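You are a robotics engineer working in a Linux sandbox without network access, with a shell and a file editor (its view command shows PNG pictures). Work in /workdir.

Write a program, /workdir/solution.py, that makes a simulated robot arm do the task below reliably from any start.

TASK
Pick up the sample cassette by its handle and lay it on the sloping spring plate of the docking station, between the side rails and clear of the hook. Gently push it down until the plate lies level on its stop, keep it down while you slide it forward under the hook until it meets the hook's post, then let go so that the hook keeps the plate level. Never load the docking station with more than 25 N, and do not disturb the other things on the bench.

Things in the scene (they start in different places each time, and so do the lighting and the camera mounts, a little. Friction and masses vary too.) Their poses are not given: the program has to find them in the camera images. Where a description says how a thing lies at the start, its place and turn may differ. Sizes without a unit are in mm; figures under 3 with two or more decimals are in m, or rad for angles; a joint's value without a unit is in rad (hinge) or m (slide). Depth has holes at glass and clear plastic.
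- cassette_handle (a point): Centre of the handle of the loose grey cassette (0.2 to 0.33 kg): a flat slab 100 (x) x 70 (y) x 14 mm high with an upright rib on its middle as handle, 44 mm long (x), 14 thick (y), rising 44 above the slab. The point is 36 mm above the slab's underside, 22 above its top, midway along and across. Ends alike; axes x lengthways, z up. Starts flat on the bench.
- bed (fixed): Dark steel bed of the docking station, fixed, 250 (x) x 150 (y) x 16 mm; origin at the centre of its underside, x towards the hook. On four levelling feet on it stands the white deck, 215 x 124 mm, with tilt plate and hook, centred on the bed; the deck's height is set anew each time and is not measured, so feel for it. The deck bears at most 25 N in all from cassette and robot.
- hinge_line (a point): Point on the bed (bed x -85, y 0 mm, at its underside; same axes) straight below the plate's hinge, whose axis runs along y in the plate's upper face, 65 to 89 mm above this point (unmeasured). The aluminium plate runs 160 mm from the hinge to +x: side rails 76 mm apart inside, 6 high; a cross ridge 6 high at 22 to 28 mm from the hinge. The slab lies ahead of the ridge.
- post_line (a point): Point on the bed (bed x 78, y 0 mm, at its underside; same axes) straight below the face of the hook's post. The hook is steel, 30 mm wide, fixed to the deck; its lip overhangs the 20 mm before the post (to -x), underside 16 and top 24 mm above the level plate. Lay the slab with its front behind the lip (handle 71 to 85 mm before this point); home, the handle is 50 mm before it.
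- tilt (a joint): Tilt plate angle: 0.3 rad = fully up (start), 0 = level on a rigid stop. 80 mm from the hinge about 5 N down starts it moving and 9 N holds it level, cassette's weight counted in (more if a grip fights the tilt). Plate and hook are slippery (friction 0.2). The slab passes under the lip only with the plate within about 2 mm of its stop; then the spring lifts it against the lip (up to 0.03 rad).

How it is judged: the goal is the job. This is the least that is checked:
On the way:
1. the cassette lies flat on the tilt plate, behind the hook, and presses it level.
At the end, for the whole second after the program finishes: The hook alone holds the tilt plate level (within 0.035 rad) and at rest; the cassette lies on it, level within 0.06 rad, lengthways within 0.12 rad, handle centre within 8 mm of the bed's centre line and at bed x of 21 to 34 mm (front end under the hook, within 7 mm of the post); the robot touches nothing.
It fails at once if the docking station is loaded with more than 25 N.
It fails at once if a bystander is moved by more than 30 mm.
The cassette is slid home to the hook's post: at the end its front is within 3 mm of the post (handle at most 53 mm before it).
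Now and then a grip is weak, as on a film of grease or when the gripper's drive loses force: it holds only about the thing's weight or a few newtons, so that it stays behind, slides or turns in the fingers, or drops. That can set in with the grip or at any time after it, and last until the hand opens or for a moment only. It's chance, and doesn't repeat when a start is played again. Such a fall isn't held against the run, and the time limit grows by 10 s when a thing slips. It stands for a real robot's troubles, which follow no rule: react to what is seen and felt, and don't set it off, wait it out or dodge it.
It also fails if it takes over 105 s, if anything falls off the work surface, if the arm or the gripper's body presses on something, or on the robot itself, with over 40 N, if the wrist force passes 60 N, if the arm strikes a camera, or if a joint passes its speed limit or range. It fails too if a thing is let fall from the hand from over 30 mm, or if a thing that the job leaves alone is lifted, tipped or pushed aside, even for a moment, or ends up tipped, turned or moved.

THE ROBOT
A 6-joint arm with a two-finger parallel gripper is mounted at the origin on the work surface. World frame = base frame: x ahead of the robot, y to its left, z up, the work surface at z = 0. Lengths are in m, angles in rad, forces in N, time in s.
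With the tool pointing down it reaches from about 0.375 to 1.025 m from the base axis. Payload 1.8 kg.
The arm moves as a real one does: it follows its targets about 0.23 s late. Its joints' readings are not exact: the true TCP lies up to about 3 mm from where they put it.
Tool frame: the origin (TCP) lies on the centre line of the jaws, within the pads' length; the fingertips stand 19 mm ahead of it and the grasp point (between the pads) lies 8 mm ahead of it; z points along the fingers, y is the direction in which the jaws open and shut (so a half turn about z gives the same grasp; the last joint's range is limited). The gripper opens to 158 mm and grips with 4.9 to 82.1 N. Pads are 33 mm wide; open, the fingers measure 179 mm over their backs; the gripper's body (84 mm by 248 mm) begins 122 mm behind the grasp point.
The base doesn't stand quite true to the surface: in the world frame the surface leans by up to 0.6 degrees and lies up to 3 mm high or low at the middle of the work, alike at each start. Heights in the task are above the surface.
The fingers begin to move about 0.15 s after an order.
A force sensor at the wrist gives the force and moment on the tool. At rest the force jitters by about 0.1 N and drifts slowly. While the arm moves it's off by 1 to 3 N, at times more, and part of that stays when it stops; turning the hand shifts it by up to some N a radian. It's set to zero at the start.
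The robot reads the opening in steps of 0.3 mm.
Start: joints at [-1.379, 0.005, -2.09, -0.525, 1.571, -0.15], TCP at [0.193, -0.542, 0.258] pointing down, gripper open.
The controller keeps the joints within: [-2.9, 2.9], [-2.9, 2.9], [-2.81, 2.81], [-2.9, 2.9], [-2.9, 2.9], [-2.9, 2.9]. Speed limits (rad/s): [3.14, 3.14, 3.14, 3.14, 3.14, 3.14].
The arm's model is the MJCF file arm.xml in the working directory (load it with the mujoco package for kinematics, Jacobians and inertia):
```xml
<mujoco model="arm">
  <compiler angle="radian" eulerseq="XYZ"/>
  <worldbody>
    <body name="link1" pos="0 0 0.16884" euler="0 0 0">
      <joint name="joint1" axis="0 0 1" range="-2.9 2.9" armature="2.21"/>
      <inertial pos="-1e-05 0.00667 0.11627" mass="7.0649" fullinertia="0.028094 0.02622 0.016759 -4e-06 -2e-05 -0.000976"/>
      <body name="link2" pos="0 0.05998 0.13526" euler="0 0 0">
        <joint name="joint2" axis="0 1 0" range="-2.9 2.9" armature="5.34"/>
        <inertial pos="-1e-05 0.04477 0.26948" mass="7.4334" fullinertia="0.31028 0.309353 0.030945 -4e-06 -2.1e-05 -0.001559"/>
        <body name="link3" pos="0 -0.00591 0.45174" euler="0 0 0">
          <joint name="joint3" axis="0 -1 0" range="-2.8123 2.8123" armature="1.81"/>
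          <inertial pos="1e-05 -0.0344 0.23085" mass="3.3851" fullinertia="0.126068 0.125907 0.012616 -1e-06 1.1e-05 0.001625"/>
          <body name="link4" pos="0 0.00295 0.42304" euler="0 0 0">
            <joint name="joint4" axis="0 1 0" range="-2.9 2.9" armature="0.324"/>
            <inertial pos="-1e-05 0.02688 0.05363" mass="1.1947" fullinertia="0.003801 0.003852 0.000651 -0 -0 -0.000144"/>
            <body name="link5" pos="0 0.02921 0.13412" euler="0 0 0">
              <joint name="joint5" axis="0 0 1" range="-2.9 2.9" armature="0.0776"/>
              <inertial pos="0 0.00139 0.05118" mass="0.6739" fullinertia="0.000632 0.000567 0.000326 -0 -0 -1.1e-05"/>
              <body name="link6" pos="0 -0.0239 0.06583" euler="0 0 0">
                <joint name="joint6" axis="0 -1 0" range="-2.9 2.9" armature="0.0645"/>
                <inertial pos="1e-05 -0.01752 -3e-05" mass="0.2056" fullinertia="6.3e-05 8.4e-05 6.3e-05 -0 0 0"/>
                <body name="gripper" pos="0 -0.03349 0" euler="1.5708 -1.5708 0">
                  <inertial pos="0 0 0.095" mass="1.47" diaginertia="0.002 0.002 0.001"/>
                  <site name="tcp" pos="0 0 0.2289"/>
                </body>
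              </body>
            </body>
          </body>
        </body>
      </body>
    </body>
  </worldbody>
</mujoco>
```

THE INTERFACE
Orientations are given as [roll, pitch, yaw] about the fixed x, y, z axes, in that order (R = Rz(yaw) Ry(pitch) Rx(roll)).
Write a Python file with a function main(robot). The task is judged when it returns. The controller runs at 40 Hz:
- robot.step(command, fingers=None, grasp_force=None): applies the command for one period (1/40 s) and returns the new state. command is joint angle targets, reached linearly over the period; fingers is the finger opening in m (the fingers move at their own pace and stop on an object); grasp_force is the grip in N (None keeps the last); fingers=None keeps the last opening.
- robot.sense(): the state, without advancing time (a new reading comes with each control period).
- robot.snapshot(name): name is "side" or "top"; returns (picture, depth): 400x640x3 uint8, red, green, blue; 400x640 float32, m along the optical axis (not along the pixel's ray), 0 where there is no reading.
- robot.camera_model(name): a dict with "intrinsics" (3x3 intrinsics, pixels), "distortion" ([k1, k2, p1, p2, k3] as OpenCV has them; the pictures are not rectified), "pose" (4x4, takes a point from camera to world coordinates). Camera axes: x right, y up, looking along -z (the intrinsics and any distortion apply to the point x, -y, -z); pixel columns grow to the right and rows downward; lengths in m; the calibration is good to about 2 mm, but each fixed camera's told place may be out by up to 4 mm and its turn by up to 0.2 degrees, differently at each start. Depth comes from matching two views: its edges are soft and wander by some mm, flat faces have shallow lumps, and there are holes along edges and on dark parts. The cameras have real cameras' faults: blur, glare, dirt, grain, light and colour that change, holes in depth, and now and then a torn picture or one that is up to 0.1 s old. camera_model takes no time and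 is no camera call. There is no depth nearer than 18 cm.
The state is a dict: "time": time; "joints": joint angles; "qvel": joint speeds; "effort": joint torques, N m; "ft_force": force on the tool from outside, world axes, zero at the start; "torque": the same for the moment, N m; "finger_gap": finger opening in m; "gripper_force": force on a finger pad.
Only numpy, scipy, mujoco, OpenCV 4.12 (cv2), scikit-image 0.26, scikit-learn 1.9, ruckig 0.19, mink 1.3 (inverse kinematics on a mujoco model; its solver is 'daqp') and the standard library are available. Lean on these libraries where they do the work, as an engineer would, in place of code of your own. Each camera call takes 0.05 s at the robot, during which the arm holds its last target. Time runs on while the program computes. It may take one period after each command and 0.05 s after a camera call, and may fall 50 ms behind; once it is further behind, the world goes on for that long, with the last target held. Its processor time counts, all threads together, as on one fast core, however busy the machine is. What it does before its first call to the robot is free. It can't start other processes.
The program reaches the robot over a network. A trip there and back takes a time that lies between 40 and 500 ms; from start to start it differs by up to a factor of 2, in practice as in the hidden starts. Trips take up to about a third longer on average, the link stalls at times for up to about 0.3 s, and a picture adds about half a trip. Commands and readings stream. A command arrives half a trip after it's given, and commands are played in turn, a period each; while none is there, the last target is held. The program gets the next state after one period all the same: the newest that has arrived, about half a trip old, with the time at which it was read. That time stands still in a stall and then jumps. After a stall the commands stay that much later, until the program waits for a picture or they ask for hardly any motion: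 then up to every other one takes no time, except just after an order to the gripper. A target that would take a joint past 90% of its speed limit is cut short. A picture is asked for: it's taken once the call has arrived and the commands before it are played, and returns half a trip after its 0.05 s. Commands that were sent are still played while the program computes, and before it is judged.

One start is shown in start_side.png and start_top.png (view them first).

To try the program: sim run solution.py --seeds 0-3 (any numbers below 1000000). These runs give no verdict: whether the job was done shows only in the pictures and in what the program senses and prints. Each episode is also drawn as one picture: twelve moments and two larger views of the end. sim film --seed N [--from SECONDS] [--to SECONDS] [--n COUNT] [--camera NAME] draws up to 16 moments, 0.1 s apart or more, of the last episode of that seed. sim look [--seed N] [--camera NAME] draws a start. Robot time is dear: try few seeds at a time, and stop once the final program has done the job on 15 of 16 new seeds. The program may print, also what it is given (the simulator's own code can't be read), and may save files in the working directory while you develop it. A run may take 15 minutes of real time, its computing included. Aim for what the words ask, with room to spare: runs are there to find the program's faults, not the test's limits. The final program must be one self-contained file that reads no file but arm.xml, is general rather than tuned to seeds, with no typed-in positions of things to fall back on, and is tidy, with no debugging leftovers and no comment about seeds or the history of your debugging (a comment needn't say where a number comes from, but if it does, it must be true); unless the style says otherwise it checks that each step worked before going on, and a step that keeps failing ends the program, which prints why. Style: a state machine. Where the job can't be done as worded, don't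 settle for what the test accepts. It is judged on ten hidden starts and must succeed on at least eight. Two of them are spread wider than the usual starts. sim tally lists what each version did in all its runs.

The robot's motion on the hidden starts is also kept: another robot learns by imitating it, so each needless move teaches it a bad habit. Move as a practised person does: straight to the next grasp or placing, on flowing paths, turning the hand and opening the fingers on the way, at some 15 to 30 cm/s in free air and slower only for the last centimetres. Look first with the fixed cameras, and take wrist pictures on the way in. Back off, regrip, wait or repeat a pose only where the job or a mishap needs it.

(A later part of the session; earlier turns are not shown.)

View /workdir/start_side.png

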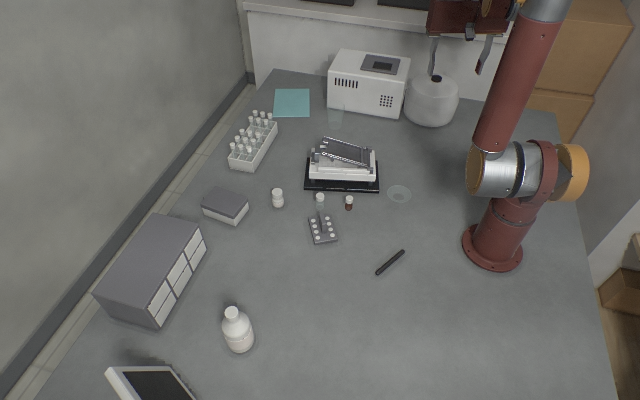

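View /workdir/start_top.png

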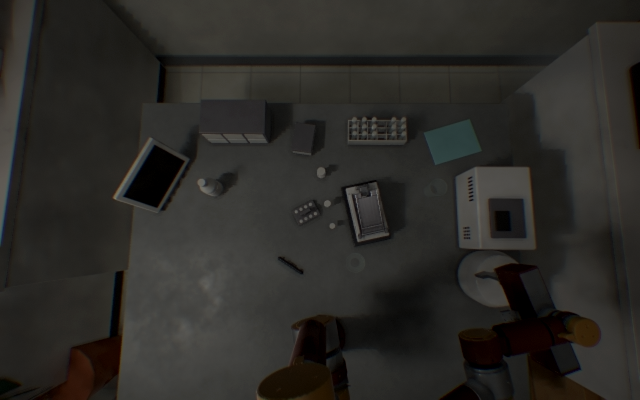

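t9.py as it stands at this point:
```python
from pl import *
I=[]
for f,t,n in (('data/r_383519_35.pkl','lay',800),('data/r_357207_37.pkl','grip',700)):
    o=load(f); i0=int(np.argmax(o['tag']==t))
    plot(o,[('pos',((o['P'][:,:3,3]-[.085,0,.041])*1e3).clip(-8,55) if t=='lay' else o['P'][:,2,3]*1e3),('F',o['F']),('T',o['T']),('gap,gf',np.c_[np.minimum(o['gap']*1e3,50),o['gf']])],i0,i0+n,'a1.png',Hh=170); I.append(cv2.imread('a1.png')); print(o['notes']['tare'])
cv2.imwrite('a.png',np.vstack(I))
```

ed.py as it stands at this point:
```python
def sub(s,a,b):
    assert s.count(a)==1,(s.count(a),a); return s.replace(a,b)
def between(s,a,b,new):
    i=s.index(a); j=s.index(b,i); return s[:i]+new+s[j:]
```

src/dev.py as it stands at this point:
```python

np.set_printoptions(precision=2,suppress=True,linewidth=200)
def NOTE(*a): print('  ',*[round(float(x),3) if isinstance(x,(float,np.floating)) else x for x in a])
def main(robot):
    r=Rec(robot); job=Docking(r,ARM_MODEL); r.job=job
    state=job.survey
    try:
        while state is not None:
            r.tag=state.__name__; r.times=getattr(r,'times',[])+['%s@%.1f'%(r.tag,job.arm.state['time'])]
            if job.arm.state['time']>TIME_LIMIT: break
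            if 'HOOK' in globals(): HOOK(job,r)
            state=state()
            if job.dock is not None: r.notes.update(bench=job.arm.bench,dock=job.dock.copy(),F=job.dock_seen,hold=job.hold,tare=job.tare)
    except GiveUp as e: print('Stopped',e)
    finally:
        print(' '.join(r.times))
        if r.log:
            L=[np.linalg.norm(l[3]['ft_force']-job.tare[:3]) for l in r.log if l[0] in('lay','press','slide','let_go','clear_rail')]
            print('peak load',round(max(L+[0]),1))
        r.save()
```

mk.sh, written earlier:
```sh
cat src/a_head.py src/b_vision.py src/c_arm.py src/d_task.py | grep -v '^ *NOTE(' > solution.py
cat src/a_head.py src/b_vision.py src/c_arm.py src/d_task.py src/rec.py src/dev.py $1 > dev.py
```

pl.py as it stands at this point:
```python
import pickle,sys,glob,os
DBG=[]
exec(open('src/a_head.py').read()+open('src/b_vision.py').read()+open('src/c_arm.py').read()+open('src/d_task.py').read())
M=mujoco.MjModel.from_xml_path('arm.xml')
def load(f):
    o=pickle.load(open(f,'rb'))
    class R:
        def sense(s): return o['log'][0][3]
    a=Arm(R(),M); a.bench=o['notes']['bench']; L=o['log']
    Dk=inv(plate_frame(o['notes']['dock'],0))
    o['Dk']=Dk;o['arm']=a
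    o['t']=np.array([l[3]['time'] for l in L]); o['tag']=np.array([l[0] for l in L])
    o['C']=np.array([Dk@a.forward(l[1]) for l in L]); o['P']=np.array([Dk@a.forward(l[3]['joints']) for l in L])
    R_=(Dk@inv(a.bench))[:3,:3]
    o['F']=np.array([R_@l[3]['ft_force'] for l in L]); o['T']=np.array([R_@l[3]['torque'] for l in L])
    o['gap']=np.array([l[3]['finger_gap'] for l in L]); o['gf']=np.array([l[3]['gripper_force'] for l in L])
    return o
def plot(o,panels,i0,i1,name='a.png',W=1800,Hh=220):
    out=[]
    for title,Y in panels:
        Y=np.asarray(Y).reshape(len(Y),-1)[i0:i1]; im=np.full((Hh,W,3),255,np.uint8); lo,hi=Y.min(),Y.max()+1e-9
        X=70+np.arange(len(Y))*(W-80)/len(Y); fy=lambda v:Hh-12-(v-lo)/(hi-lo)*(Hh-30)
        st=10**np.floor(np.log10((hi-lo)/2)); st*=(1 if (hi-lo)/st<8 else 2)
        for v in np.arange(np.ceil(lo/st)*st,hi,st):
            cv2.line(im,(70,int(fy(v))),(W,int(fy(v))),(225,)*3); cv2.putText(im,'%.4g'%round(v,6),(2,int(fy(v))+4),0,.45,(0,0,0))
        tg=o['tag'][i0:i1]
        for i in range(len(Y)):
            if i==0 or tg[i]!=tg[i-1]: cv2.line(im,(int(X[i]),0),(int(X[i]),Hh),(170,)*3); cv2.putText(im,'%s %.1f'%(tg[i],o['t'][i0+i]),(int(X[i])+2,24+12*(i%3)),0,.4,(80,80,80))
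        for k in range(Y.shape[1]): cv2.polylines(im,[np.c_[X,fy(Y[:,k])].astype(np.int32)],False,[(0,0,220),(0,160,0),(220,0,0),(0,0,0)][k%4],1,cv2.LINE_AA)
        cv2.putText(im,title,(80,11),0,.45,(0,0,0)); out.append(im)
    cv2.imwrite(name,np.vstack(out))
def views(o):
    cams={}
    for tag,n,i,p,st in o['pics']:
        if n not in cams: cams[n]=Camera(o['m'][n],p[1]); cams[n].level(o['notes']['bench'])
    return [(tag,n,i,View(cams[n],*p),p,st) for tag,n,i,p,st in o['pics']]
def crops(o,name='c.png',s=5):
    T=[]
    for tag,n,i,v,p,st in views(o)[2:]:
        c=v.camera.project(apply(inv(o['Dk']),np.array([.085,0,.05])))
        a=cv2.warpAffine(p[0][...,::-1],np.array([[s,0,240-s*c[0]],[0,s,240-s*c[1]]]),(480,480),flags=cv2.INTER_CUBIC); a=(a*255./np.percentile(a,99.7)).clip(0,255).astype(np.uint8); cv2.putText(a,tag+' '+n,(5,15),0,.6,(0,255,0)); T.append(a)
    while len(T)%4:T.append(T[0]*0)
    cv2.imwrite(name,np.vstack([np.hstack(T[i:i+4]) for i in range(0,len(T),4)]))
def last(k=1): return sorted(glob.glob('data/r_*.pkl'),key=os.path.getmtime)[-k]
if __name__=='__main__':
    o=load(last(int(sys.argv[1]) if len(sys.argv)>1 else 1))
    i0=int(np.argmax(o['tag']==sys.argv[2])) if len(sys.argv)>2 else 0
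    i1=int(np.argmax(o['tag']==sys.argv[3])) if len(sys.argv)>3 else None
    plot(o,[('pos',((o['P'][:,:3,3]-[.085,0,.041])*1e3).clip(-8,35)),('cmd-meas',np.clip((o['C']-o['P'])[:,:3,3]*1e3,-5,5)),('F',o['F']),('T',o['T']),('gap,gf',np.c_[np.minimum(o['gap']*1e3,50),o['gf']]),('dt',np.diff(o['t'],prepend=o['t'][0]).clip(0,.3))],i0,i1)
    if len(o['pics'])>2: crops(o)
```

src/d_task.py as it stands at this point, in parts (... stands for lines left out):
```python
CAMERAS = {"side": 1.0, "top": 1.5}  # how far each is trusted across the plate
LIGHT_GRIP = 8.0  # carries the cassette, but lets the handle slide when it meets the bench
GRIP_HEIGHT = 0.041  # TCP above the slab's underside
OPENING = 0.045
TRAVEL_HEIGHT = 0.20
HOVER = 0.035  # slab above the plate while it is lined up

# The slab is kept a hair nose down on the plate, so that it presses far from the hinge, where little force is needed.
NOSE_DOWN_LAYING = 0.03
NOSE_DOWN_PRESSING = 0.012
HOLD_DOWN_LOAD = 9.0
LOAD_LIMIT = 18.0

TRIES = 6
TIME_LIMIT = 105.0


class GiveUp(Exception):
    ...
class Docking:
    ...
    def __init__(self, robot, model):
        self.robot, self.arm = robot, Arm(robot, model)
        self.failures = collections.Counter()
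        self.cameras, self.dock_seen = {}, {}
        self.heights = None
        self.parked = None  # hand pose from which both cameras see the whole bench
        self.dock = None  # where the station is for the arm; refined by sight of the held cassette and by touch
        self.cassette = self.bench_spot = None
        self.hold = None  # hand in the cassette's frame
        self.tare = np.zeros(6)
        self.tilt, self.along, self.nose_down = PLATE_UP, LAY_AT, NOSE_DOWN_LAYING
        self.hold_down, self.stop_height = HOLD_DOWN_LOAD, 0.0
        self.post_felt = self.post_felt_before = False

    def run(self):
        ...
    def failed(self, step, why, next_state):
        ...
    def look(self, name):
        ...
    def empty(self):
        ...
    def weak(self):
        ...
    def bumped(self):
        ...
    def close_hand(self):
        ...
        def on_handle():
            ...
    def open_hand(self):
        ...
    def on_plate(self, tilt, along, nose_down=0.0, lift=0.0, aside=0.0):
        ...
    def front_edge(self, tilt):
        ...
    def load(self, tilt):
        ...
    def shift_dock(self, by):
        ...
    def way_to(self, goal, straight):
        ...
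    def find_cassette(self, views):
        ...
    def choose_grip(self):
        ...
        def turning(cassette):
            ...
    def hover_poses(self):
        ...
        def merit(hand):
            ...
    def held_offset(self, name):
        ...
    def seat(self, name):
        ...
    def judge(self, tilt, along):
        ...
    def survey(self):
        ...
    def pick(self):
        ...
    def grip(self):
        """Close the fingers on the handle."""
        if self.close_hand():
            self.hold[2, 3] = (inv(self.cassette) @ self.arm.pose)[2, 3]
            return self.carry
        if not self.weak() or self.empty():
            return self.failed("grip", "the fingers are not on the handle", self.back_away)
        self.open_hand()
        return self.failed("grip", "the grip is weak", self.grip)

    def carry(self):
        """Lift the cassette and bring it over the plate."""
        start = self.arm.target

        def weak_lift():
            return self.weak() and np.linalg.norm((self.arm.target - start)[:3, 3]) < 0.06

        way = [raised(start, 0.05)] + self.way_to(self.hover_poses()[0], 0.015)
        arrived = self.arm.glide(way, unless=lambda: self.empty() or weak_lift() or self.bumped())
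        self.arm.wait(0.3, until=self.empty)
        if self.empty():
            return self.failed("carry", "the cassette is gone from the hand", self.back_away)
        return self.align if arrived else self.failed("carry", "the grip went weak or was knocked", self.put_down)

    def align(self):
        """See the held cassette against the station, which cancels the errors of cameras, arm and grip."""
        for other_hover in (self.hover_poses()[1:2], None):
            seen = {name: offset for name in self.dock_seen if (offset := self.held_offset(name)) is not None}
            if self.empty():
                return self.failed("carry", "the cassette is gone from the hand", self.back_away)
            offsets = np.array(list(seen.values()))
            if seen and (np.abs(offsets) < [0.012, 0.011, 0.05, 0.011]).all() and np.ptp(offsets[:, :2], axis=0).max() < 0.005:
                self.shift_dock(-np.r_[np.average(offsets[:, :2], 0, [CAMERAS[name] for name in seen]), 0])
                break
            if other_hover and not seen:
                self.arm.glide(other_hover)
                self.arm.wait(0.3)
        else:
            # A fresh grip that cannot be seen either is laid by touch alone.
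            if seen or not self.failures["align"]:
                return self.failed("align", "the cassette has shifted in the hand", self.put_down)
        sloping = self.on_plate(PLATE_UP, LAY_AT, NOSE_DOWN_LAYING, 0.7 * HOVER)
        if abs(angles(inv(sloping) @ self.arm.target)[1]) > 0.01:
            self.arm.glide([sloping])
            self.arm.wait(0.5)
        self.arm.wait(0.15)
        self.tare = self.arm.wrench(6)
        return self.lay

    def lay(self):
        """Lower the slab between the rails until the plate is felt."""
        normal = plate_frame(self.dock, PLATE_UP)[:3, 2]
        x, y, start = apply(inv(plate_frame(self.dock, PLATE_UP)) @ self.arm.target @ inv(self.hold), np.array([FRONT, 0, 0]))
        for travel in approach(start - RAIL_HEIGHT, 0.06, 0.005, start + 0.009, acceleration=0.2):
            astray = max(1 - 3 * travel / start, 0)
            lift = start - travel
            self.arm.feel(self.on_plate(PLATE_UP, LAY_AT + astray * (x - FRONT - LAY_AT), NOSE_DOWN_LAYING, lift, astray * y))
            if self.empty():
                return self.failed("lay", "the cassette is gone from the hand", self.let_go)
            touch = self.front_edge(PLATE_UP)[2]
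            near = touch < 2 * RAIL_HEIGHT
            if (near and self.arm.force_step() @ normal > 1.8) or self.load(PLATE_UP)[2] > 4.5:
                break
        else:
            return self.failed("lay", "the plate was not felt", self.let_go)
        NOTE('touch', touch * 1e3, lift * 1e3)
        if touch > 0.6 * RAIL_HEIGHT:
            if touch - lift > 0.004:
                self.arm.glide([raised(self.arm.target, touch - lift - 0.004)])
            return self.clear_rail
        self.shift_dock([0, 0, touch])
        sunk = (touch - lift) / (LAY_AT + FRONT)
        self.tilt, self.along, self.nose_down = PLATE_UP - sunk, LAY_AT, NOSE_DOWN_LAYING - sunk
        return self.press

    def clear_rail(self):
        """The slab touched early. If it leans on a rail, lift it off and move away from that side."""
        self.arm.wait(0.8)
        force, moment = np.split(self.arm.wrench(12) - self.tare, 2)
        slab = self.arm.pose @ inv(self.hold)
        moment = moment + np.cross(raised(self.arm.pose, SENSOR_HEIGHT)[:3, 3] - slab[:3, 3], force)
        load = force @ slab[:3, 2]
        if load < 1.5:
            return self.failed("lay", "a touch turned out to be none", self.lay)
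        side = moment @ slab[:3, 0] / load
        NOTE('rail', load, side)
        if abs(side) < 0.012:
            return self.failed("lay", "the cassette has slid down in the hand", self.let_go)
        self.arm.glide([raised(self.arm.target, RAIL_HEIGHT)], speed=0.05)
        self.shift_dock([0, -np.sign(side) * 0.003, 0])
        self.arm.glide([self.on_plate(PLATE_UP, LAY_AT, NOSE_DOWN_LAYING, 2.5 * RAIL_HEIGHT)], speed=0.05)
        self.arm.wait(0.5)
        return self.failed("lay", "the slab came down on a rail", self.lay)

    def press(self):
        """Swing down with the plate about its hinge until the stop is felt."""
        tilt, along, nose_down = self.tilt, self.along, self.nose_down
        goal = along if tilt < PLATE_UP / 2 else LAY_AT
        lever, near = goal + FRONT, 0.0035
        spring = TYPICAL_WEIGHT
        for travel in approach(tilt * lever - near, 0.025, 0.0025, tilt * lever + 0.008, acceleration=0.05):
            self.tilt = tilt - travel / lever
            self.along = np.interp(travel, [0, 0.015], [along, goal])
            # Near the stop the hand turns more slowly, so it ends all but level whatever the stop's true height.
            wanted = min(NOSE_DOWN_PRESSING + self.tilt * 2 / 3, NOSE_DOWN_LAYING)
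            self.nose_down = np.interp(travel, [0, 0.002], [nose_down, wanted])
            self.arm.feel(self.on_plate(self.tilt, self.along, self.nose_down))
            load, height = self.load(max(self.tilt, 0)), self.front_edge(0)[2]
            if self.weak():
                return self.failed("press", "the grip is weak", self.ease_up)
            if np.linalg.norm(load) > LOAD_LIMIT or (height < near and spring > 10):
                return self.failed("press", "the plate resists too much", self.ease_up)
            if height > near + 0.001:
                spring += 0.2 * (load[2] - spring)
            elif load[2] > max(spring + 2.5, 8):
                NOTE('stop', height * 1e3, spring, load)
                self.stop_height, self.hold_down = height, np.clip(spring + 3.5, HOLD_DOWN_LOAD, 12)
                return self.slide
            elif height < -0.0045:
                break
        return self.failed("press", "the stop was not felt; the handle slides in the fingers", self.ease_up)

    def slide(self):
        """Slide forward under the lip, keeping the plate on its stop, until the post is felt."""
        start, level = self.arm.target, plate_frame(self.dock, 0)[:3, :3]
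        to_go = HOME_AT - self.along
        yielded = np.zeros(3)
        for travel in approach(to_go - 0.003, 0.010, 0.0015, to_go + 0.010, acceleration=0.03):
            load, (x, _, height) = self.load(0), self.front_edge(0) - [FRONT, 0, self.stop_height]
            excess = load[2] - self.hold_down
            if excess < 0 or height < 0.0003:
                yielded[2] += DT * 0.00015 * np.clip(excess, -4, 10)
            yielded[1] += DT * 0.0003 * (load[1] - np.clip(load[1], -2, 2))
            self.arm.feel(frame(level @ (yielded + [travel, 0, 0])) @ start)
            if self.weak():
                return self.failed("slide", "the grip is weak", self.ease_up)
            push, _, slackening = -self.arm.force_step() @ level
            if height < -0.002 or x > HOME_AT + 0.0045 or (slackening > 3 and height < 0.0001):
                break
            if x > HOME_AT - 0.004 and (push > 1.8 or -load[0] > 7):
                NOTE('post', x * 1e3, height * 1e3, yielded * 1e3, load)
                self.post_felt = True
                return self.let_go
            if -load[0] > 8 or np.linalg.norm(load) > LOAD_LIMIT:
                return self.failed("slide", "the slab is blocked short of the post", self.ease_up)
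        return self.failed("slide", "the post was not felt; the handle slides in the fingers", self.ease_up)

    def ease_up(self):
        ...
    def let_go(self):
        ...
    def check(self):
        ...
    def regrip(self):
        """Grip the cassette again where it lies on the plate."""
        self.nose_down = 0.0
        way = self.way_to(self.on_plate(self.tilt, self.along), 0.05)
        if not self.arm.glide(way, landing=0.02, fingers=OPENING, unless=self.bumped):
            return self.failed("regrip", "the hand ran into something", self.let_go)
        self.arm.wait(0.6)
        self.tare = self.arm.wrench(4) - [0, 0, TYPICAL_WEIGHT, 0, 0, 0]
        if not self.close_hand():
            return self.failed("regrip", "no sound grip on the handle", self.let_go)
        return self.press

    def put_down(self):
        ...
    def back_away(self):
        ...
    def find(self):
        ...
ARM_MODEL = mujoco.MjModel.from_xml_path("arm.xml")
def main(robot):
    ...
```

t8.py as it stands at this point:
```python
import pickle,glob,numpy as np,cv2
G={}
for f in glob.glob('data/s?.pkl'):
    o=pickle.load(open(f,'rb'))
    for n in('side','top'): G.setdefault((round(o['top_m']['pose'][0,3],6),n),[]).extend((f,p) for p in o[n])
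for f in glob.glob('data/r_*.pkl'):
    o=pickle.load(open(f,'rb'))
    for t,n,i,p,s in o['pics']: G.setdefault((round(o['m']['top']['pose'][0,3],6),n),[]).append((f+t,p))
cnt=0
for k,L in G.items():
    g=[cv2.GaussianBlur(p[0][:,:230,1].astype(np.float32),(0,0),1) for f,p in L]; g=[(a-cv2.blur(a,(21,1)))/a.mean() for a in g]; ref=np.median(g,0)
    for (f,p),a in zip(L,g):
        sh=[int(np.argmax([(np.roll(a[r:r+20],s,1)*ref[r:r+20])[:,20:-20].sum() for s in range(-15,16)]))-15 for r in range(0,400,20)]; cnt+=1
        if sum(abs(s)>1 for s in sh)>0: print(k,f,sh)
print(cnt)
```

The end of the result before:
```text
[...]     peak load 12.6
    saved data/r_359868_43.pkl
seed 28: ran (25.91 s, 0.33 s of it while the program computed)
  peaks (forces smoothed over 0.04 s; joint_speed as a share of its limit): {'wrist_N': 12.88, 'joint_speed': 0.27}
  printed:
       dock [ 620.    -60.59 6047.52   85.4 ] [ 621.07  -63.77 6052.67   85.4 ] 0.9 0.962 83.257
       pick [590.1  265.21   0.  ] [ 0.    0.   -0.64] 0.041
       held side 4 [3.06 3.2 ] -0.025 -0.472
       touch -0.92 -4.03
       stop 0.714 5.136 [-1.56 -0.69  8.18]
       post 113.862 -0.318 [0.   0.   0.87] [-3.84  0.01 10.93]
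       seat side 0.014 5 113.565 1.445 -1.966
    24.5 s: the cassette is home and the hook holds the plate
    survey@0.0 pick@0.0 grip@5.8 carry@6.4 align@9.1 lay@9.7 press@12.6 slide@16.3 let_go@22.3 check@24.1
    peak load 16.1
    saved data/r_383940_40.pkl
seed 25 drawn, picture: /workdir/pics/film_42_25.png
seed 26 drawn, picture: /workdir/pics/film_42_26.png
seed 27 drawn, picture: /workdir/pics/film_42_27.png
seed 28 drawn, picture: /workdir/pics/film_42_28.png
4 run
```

```bash
cd /workdir; cat > t9.py <<'E'
from pl import *
I=[]
for f,t,n in (('data/r_359868_43.pkl','grip',900),('data/r_389531_42.pkl','lay',300)):
    o=load(f); i0=int(np.argmax(o['tag']==t))
    plot(o,[('y',((o['P'][:,1,3])*1e3).clip(-8,8)),('z',((o['P'][:,2,3])*1e3).clip(-40,110)),('F',o['F']),('T',o['T'])]+[('gap,gf',np.c_[np.minimum(o['gap']*1e3,50),o['gf']])]*(t=='grip'),i0,i0+n,'a1.png',Hh=150); I.append(cv2.imread('a1.png'))
cv2.imwrite('a.png',np.vstack(I))
crops(load('data/r_359868_43.pkl'),s=6)
E
python t9.py; sim film --seed 27 --from 5 --to 20 --n 8
```

View /workdir/a.png

View /workdir/c.png

View /workdir/pics/film_42_27.png

```text
picture: /workdir/pics/part_0_27.png
```

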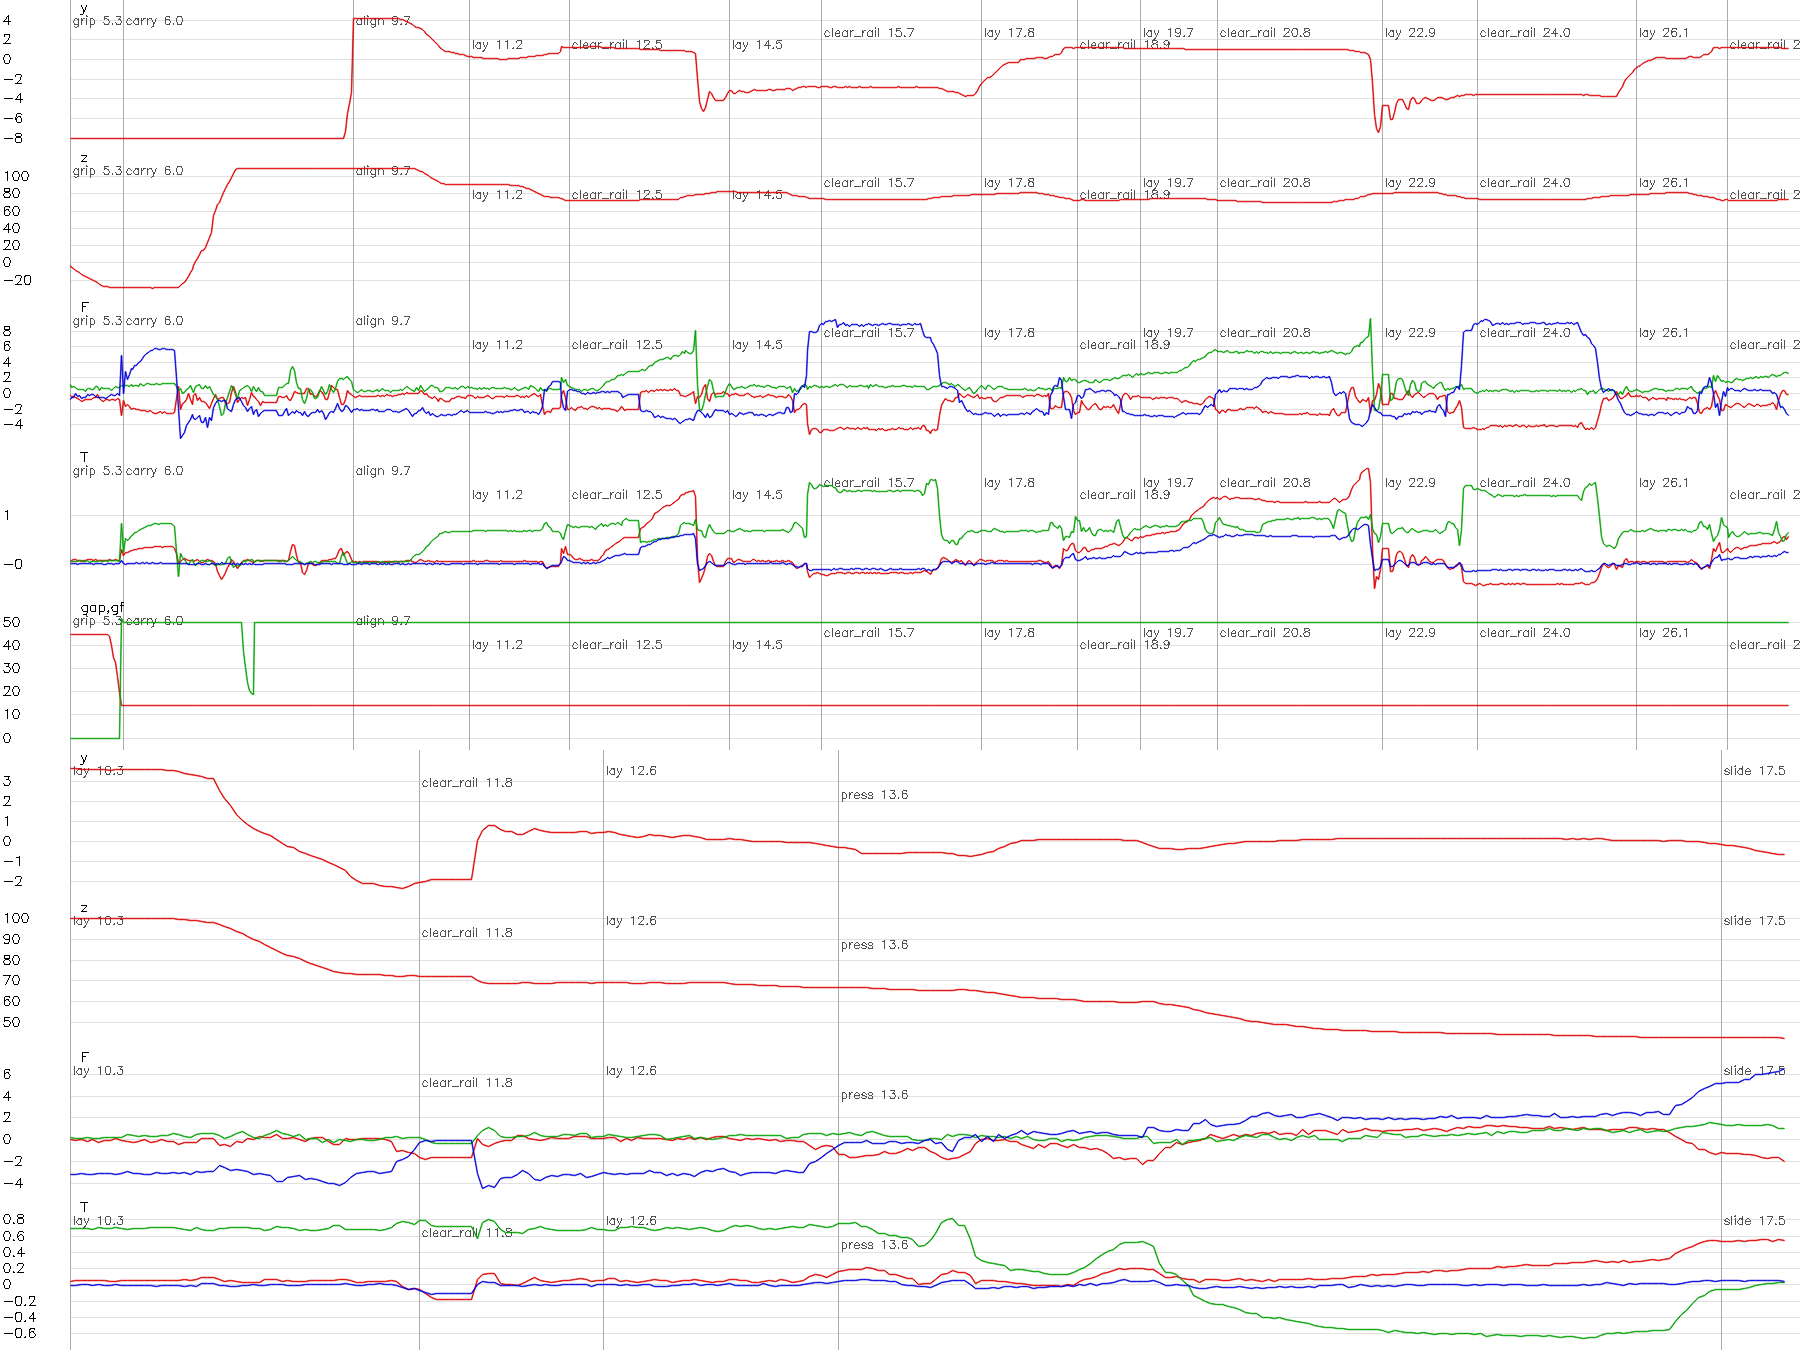

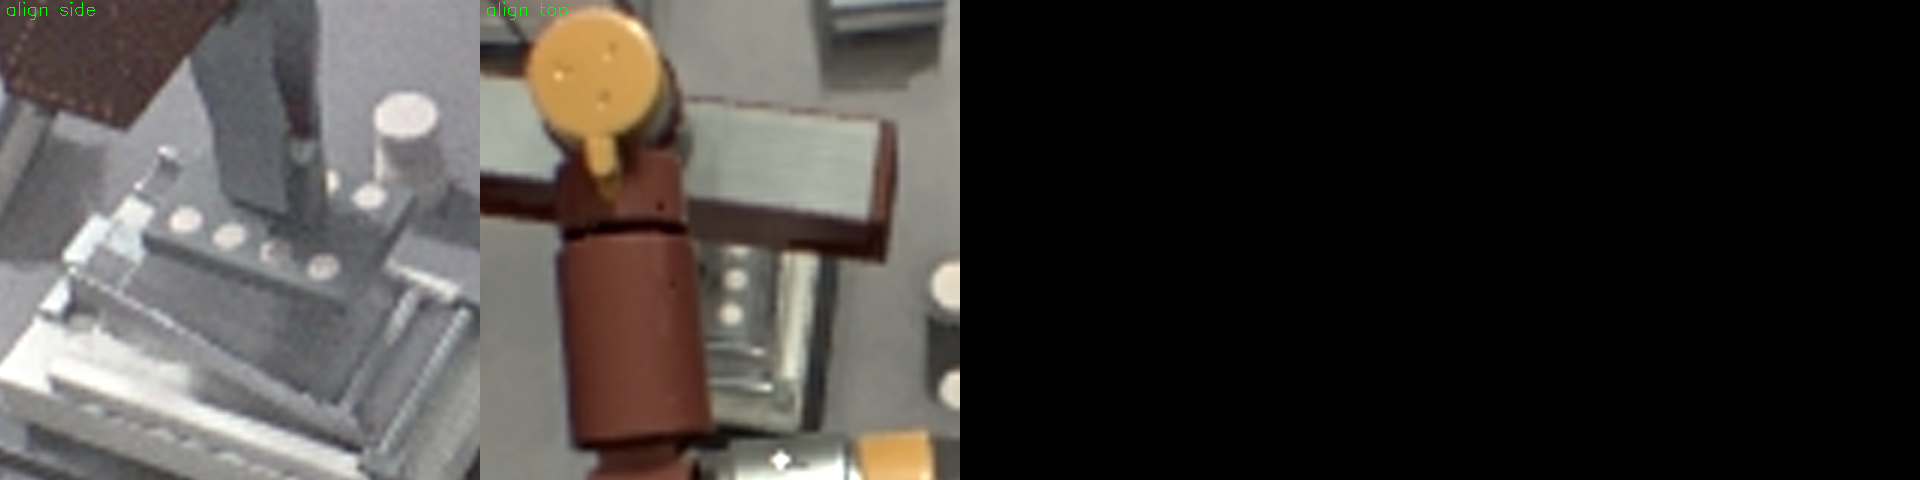

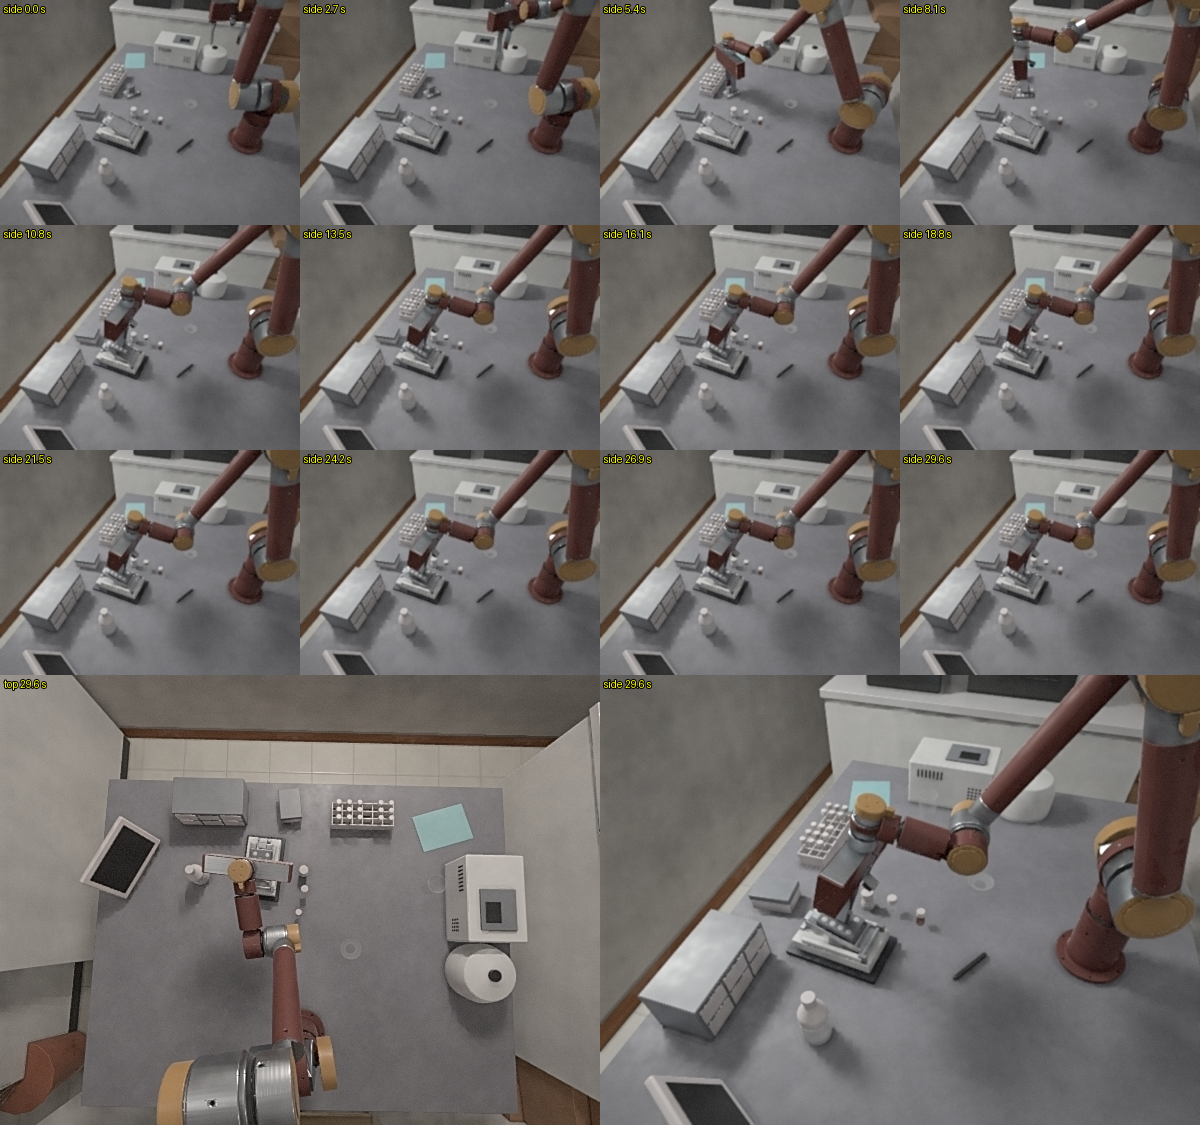

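```bash
cd /workdir; python - <<'E'
from ed import *
s=open('src/d_task.py').read()
s=between(s,"        normal = plate_frame(self.dock, PLATE_UP)[:3, 2]","            if self.empty():\n                return self.failed(\"lay\"",'''        plate = plate_frame(self.dock, PLATE_UP)
        x, y, start = apply(inv(plate) @ self.arm.target @ inv(self.hold), np.array([FRONT, 0, 0]))
        # The base joint sticks when it reverses, so the way down to the rails is one that leaves it still.
        slant = -np.sin(PLATE_UP) * np.clip(np.tan(self.arm.solver.q[0] - self.dock[2]), -1, 1)
        for travel in approach(start - RAIL_HEIGHT - 0.001, 0.045, 0.005, start + 0.009, acceleration=0.2):
            lift, astray = start - travel, max(1 - 5 * travel / start, 0)
            along = LAY_AT + astray * (x - FRONT - LAY_AT)
            aside = astray * y + (1 - astray) * slant * max(lift - RAIL_HEIGHT, 0)
            self.arm.feel(self.on_plate(PLATE_UP, along, NOSE_DOWN_LAYING, lift, aside))
''')
s=sub(s,"self.arm.force_step() @ normal","self.arm.force_step() @ plate[:3, 2]")
s=sub(s,"            return self.clear_rail\n","            self.early_touches.append(touch)\n            return self.clear_rail\n")
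s=sub(s,"        self.hold_down, self.stop_height = HOLD_DOWN_LOAD, 0.0\n","        self.early_touches = []  # heights at which the slab met something, with the present grip\n        self.hold_down, self.stop_height = HOLD_DOWN_LOAD, 0.0\n")
s=sub(s,"            self.hold[2, 3] = (inv(self.cassette) @ self.arm.pose)[2, 3]\n","            self.hold[2, 3] = (inv(self.cassette) @ self.arm.pose)[2, 3]\n            self.early_touches = []\n")
s=between(s,"    def clear_rail","    def press",'''    def clear_rail(self):
        """The slab touched early: it is on a rail, or hangs low in the fingers, or both."""
        self.arm.wait(0.8)
        force, moment = np.split(self.arm.wrench(12) - self.tare, 2)
        slab = self.arm.pose @ inv(self.hold)
        moment = moment + np.cross(raised(self.arm.pose, SENSOR_HEIGHT)[:3, 3] - slab[:3, 3], force)
        _, sideways, load = force @ slab[:3, :3]
        if abs(sideways) > 2:
            rail = -np.sign(sideways)
        elif load > 1.5:
            lever = moment @ slab[:3, 0] / load
            rail = np.sign(lever) * (abs(lever) > 0.012)
        else:
            rail = None
        NOTE('rail', load, sideways, moment @ slab[:3, 0] / load, rail)
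        if rail == 0:
            return self.failed("lay", "the cassette has slid down in the hand", self.let_go)
        if len(self.early_touches) > 2 or (rail and self.early_touches[-1] > 1.5 * RAIL_HEIGHT):
            self.arm.glide([raised(self.arm.target, HOVER)], speed=0.1)
            return self.failed("align", "the cassette has shifted in the hand", self.put_down)
        if rail:
            self.arm.glide([raised(self.arm.target, 2 * RAIL_HEIGHT)], speed=0.05)
            self.shift_dock([0, -rail * 0.0025, 0])
        return self.failed("rail", "the slab touched a rail", self.lay_again)

    def lay_again(self):
        """Let the arm come to rest clear of the rails before the next try."""
        self.arm.wait(0.9)
        return self.lay

''')
s=sub(s,"[0.012, 0.011, 0.05, 0.011]","[0.012, 0.011, 0.05, 0.008]")
s=sub(s,"if np.linalg.norm(load) > LOAD_LIMIT or (height < near and spring > 10):","if np.linalg.norm(load) > PRESS_LIMIT or (height < near and spring > 10):")
s=sub(s,"np.linalg.norm(load) > LOAD_LIMIT","np.linalg.norm(load) > SLIDE_LIMIT")
s=sub(s,"LOAD_LIMIT = 18.0","PRESS_LIMIT = 15.0\nSLIDE_LIMIT = 18.0")
# fold the rest after a rail into clear_rail
s=between(s,"        return self.failed(\"rail\", \"the slab touched a rail\", self.lay_again)","    def press",'''            self.arm.wait(0.6)
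        return self.failed("rail", "the slab touched a rail", self.lay)

''')
open('src/d_task.py','w').write(s)
E
cat > t11.py <<'E'
from pl import *
np.set_printoptions(precision=1,suppress=True,linewidth=200)
for f in sorted(glob.glob('data/r_*.pkl'),key=os.path.getmtime)[-int(sys.argv[1]):]:
    o=load(f); I=np.flatnonzero(o['tag']=='lay')
    if not len(I): continue
    I=I[:np.argmax(np.diff(np.r_[I,1e9])>1)+1]
    pl_=frame(rpy=(0,.3,0)); E=np.array([(pl_@p@inv(o['notes']['hold'])@frame((.05,0,0)))[:3,3] for p in o['P'][I]])
    yc=o['C'][I[-1],1,3]; g=lambda z:(E[np.argmin(abs(E[:,2]-z)),1]-yc)*1e3
    L=np.linalg.norm(o['F']-o['F'][I[0]],axis=1); P=np.flatnonzero(o['tag']=='press')[:60]
    print(f,'y err at 9,6,3 mm',np.array([g(.009),g(.006),g(.003)]),'press start peak',L[P].max(initial=0).round(1),'max |Fy|',abs(o['F'][np.isin(o['tag'],['press','slide']),1]).max(initial=0).round(1))
E
python t11.py 14; sh mk.sh; sim run dev.py --seeds 26,27,29-32 | grep -v drawn; python t11.py 6
```

```text
data/r_362181_30.pkl y err at 9,6,3 mm [ 0.9  1.6 -0.1] press start peak 8.2 max |Fy| 1.4
data/r_359216_31.pkl y err at 9,6,3 mm [-0.2  0.1  0. ] press start peak 6.4 max |Fy| 1.9
data/r_390445_32.pkl y err at 9,6,3 mm [-1.4 -1.9  0.2] press start peak 4.9 max |Fy| 1.4
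data/r_371138_33.pkl y err at 9,6,3 mm [-0.  0.  0.] press start peak 7.3 max |Fy| 1.8
data/r_383234_34.pkl y err at 9,6,3 mm [1.4 0.7 0.1] press start peak 4.7 max |Fy| 1.8
data/r_383519_35.pkl y err at 9,6,3 mm [0.4 0.6 0.8] press start peak 8.0 max |Fy| 2.0
data/r_383196_36.pkl y err at 9,6,3 mm [-0.3 -0.6 -0.7] press start peak 10.8 max |Fy| 2.0
data/r_357207_37.pkl y err at 9,6,3 mm [0.1 0.1 0.1] press start peak 8.3 max |Fy| 1.7
data/r_373767_38.pkl y err at 9,6,3 mm [-1.7 -0.9  0.1] press start peak 4.3 max |Fy| 1.5
data/r_374222_39.pkl y err at 9,6,3 mm [ 1.7  0.1 -0.1] press start peak 5.0 max |Fy| 0.9
data/r_383940_40.pkl y err at 9,6,3 mm [-0. -0. -0.] press start peak 5.1 max |Fy| 1.4
data/r_359316_41.pkl y err at 9,6,3 mm [-1.6 -0.2  0. ] press start peak 4.7 max |Fy| 2.0
data/r_389531_42.pkl y err at 9,6,3 mm [-1.  -2.4 -2.3] press start peak 4.7 max |Fy| 1.6
data/r_359868_43.pkl y err at 9,6,3 mm [0.6 1.4 1.4] press start peak 0.0 max |Fy| 0.0
seed 26: ran (26.92 s, 0.39 s of it while the program computed)
  peaks (forces smoothed over 0.04 s; joint_speed as a share of its limit): {'wrist_N': 12.51, 'joint_speed': 0.45}
  printed:
       dock [ 623.74 -163.99  113.51   72.87] [ 618.48 -166.99  103.92   72.87] 1.0 0.982 72.668
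       pick [629.02 242.64   0.  ] [ 0.    0.   -1.96] 0.041
       held side 5 [2.25 3.4 ] -0.015 1.645
       touch 0.764 -2.47
       stop 0.194 5.334 [-0.92  1.51  8.14]
       post 113.468 -0.317 [0. 0. 1.] [-3.91  0.82 11.27]
       seat side 0.014 5 111.398 -1.191 0.431
    25.5 s: the cassette is home and the hook holds the plate
    survey@0.0 pick@0.0 grip@5.6 carry@6.2 align@9.7 lay@10.2 press@13.2 slide@17.0 let_go@23.4 check@25.1
    peak load 15.2
    saved data/r_389531_44.pkl
seed 27: ran (28.12 s, 0.38 s of it while the program computed)
  peaks (forces smoothed over 0.04 s; joint_speed as a share of its limit): {'wrist_N': 13.41, 'joint_speed': 0.36}
  printed:
       dock [615.36 162.23 -90.89  70.1 ] [620.16 163.11 -87.79  70.1 ] 0.98 1.0 67.103
       pick [ 685.97 -175.61    0.  ] [0.  0.  0.9] 0.041
       held side 4 [-0.33 -0.93] -0.033 -1.735
       touch -0.036 -3.247
       stop -0.426 4.934 [-1.07 -1.25  8.11]
       post 113.569 -0.348 [0.   0.   0.83] [-3.68 -0.08 10.81]
       seat side 0.014 5 112.652 3.481 -0.065
    26.7 s: the cassette is home and the hook holds the plate
    survey@0.0 pick@0.0 grip@5.3 carry@5.9 align@8.9 lay@11.2 press@14.1 slide@18.2 let_go@24.5 check@26.2
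    peak load 15.6
    saved data/r_359868_46.pkl
seed 29: ran (32.67 s, 0.38 s of it while the program computed)
  peaks (forces smoothed over 0.04 s; joint_speed as a share of its limit): {'wrist_N': 12.56, 'joint_speed': 0.34}
  printed:
       dock [ 531.98 -193.68 -119.76   80.26] [ 534.66 -197.4  -118.73   80.26] 0.918 1.0 78.018
       pick [432.12  78.03   0.  ] [0.   0.   0.04] 0.041
       held side 5 [-1.67  5.21] -0.017 3.284
       touch 4.913 1.655
       rail 3.648 -0.061 -0.003 -0.0
    11.5 s, lay: the cassette has slid down in the hand
       seat side 0.3 5 77.441 -3.055 0.442
    14.6 s, check: the cassette is on the plate but not home
       stop -3.99 5.502 [-1.33 -1.01  8.31]
       post 113.429 -0.289 [0.   0.   1.32] [-3.66  0.18 11.21]
       seat side 0.014 5 111.108 0.27 0.171
    31.2 s: the cassette is home and the hook holds the plate
    survey@0.0 pick@0.0 grip@5.0 carry@5.5 align@8.1 lay@8.6 clear_rail@10.7 let_go@11.5 check@14.3 regrip@14.6 press@17.2 slide@22.9 let_go@29.0 check@30.8
    peak load 15.3
    saved data/r_386381_47.pkl
seed 30: ran (26.18 s, 0.34 s of it while the program computed)
  peaks (forces smoothed over 0.04 s; joint_speed as a share of its limit): {'wrist_N': 10.91, 'joint_speed': 0.4}
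  printed:
       dock [ 619.76 -100.91   45.05   81.43] [ 616.51 -100.49   48.59   81.43] 0.78 0.949 79.534
       pick [670.86 160.94   0.  ] [ 0.    0.   -0.89] 0.041
       held side 5 [ 2.13 -1.56] -0.006 -1.502
       touch -0.549 -3.22
       stop -0.113 5.477 [-0.8   1.41  8.3 ]
       post 114.352 -0.242 [0.   0.   0.95] [-3.39  0.01 10.87]
       seat side 0.014 5 113.242 0.216 -0.386
    24.8 s: the cassette is home and the hook holds the plate
    survey@0.0 pick@0.0 grip@5.4 carry@6.0 align@8.7 lay@9.2 press@12.2 slide@16.1 let_go@22.8 check@24.5
    peak load 14.3
    saved data/r_367721_45.pkl
seed 31: ran (24.48 s, 0.33 s of it while the program computed)
  peaks (forces smoothed over 0.04 s; joint_speed as a share of its limit): {'wrist_N': 12.76, 'joint_speed': 0.28}
  printed:
       dock [440.87 227.42 -10.56  90.16] [446.33 226.46 -20.96  90.16] 0.792 0.911 88.526
       pick [ 488.9 -122.2    0. ] [0.   0.   0.23] 0.041
       held top 2 [-1.  -0.9] 0.0 1.261
       touch -1.135 -4.47
       stop -1.177 4.909 [-1.41 -1.31  8.12]
       post 111.762 -0.363 [0.   0.   1.01] [-3.96 -0.27 11.4 ]
       seat side 0.014 5 112.479 1.587 -2.394
    23.1 s: the cassette is home and the hook holds the plate
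    survey@0.0 pick@0.0 grip@4.5 carry@5.0 align@7.8 lay@8.3 press@11.7 slide@16.2 let_go@21.1 check@22.8
    peak load 15.7
    saved data/r_362041_48.pkl
seed 32: ran (25.88 s, 0.31 s of it while the program computed)
  peaks (forces smoothed over 0.04 s; joint_speed as a share of its limit): {'wrist_N': 12.52, 'joint_speed': 0.22}
  printed:
       dock [556.78 334.54 -87.01  78.81] [553.74 335.81 -84.56  78.81] 0.939 0.811 76.815
       pick [ 570.56 -237.45    0.  ] [0.   0.   0.21] 0.041
       held top 2 [-2.39  4.53] 0.0 -2.495
       touch -0.898 -3.97
       stop -1.493 4.874 [-0.88 -0.98  8.22]
       post 112.003 -0.256 [0.   0.   0.99] [-4.63 -0.79 11.22]
       seat side 0.014 5 112.722 2.778 -1.671
    24.5 s: the cassette is home and the hook holds the plate
    survey@0.0 pick@0.0 grip@4.3 carry@4.9 align@8.3 lay@9.0 press@12.3 slide@16.9 let_go@22.4 check@24.1
    peak load 14.7
    saved data/r_376117_49.pkl
6 run
data/r_389531_44.pkl y err at 9,6,3 mm [0.4 0.  0.2] press start peak 4.8 max |Fy| 1.7
data/r_367721_45.pkl y err at 9,6,3 mm [0.8 0.7 0. ] press start peak 4.6 max |Fy| 1.3
data/r_359868_46.pkl y err at 9,6,3 mm [ 0.6  1.2 -0.3] press start peak 4.2 max |Fy| 1.5
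data/r_386381_47.pkl y err at 9,6,3 mm [ 0.3 -0.3 -0.7] press start peak 11.6 max |Fy| 1.8
data/r_362041_48.pkl y err at 9,6,3 mm [-0.4  0.1 -0.2] press start peak 6.4 max |Fy| 1.0
data/r_376117_49.pkl y err at 9,6,3 mm [-1.2 -0.1 -0.1] press start peak 4.4 max |Fy| 1.3
```

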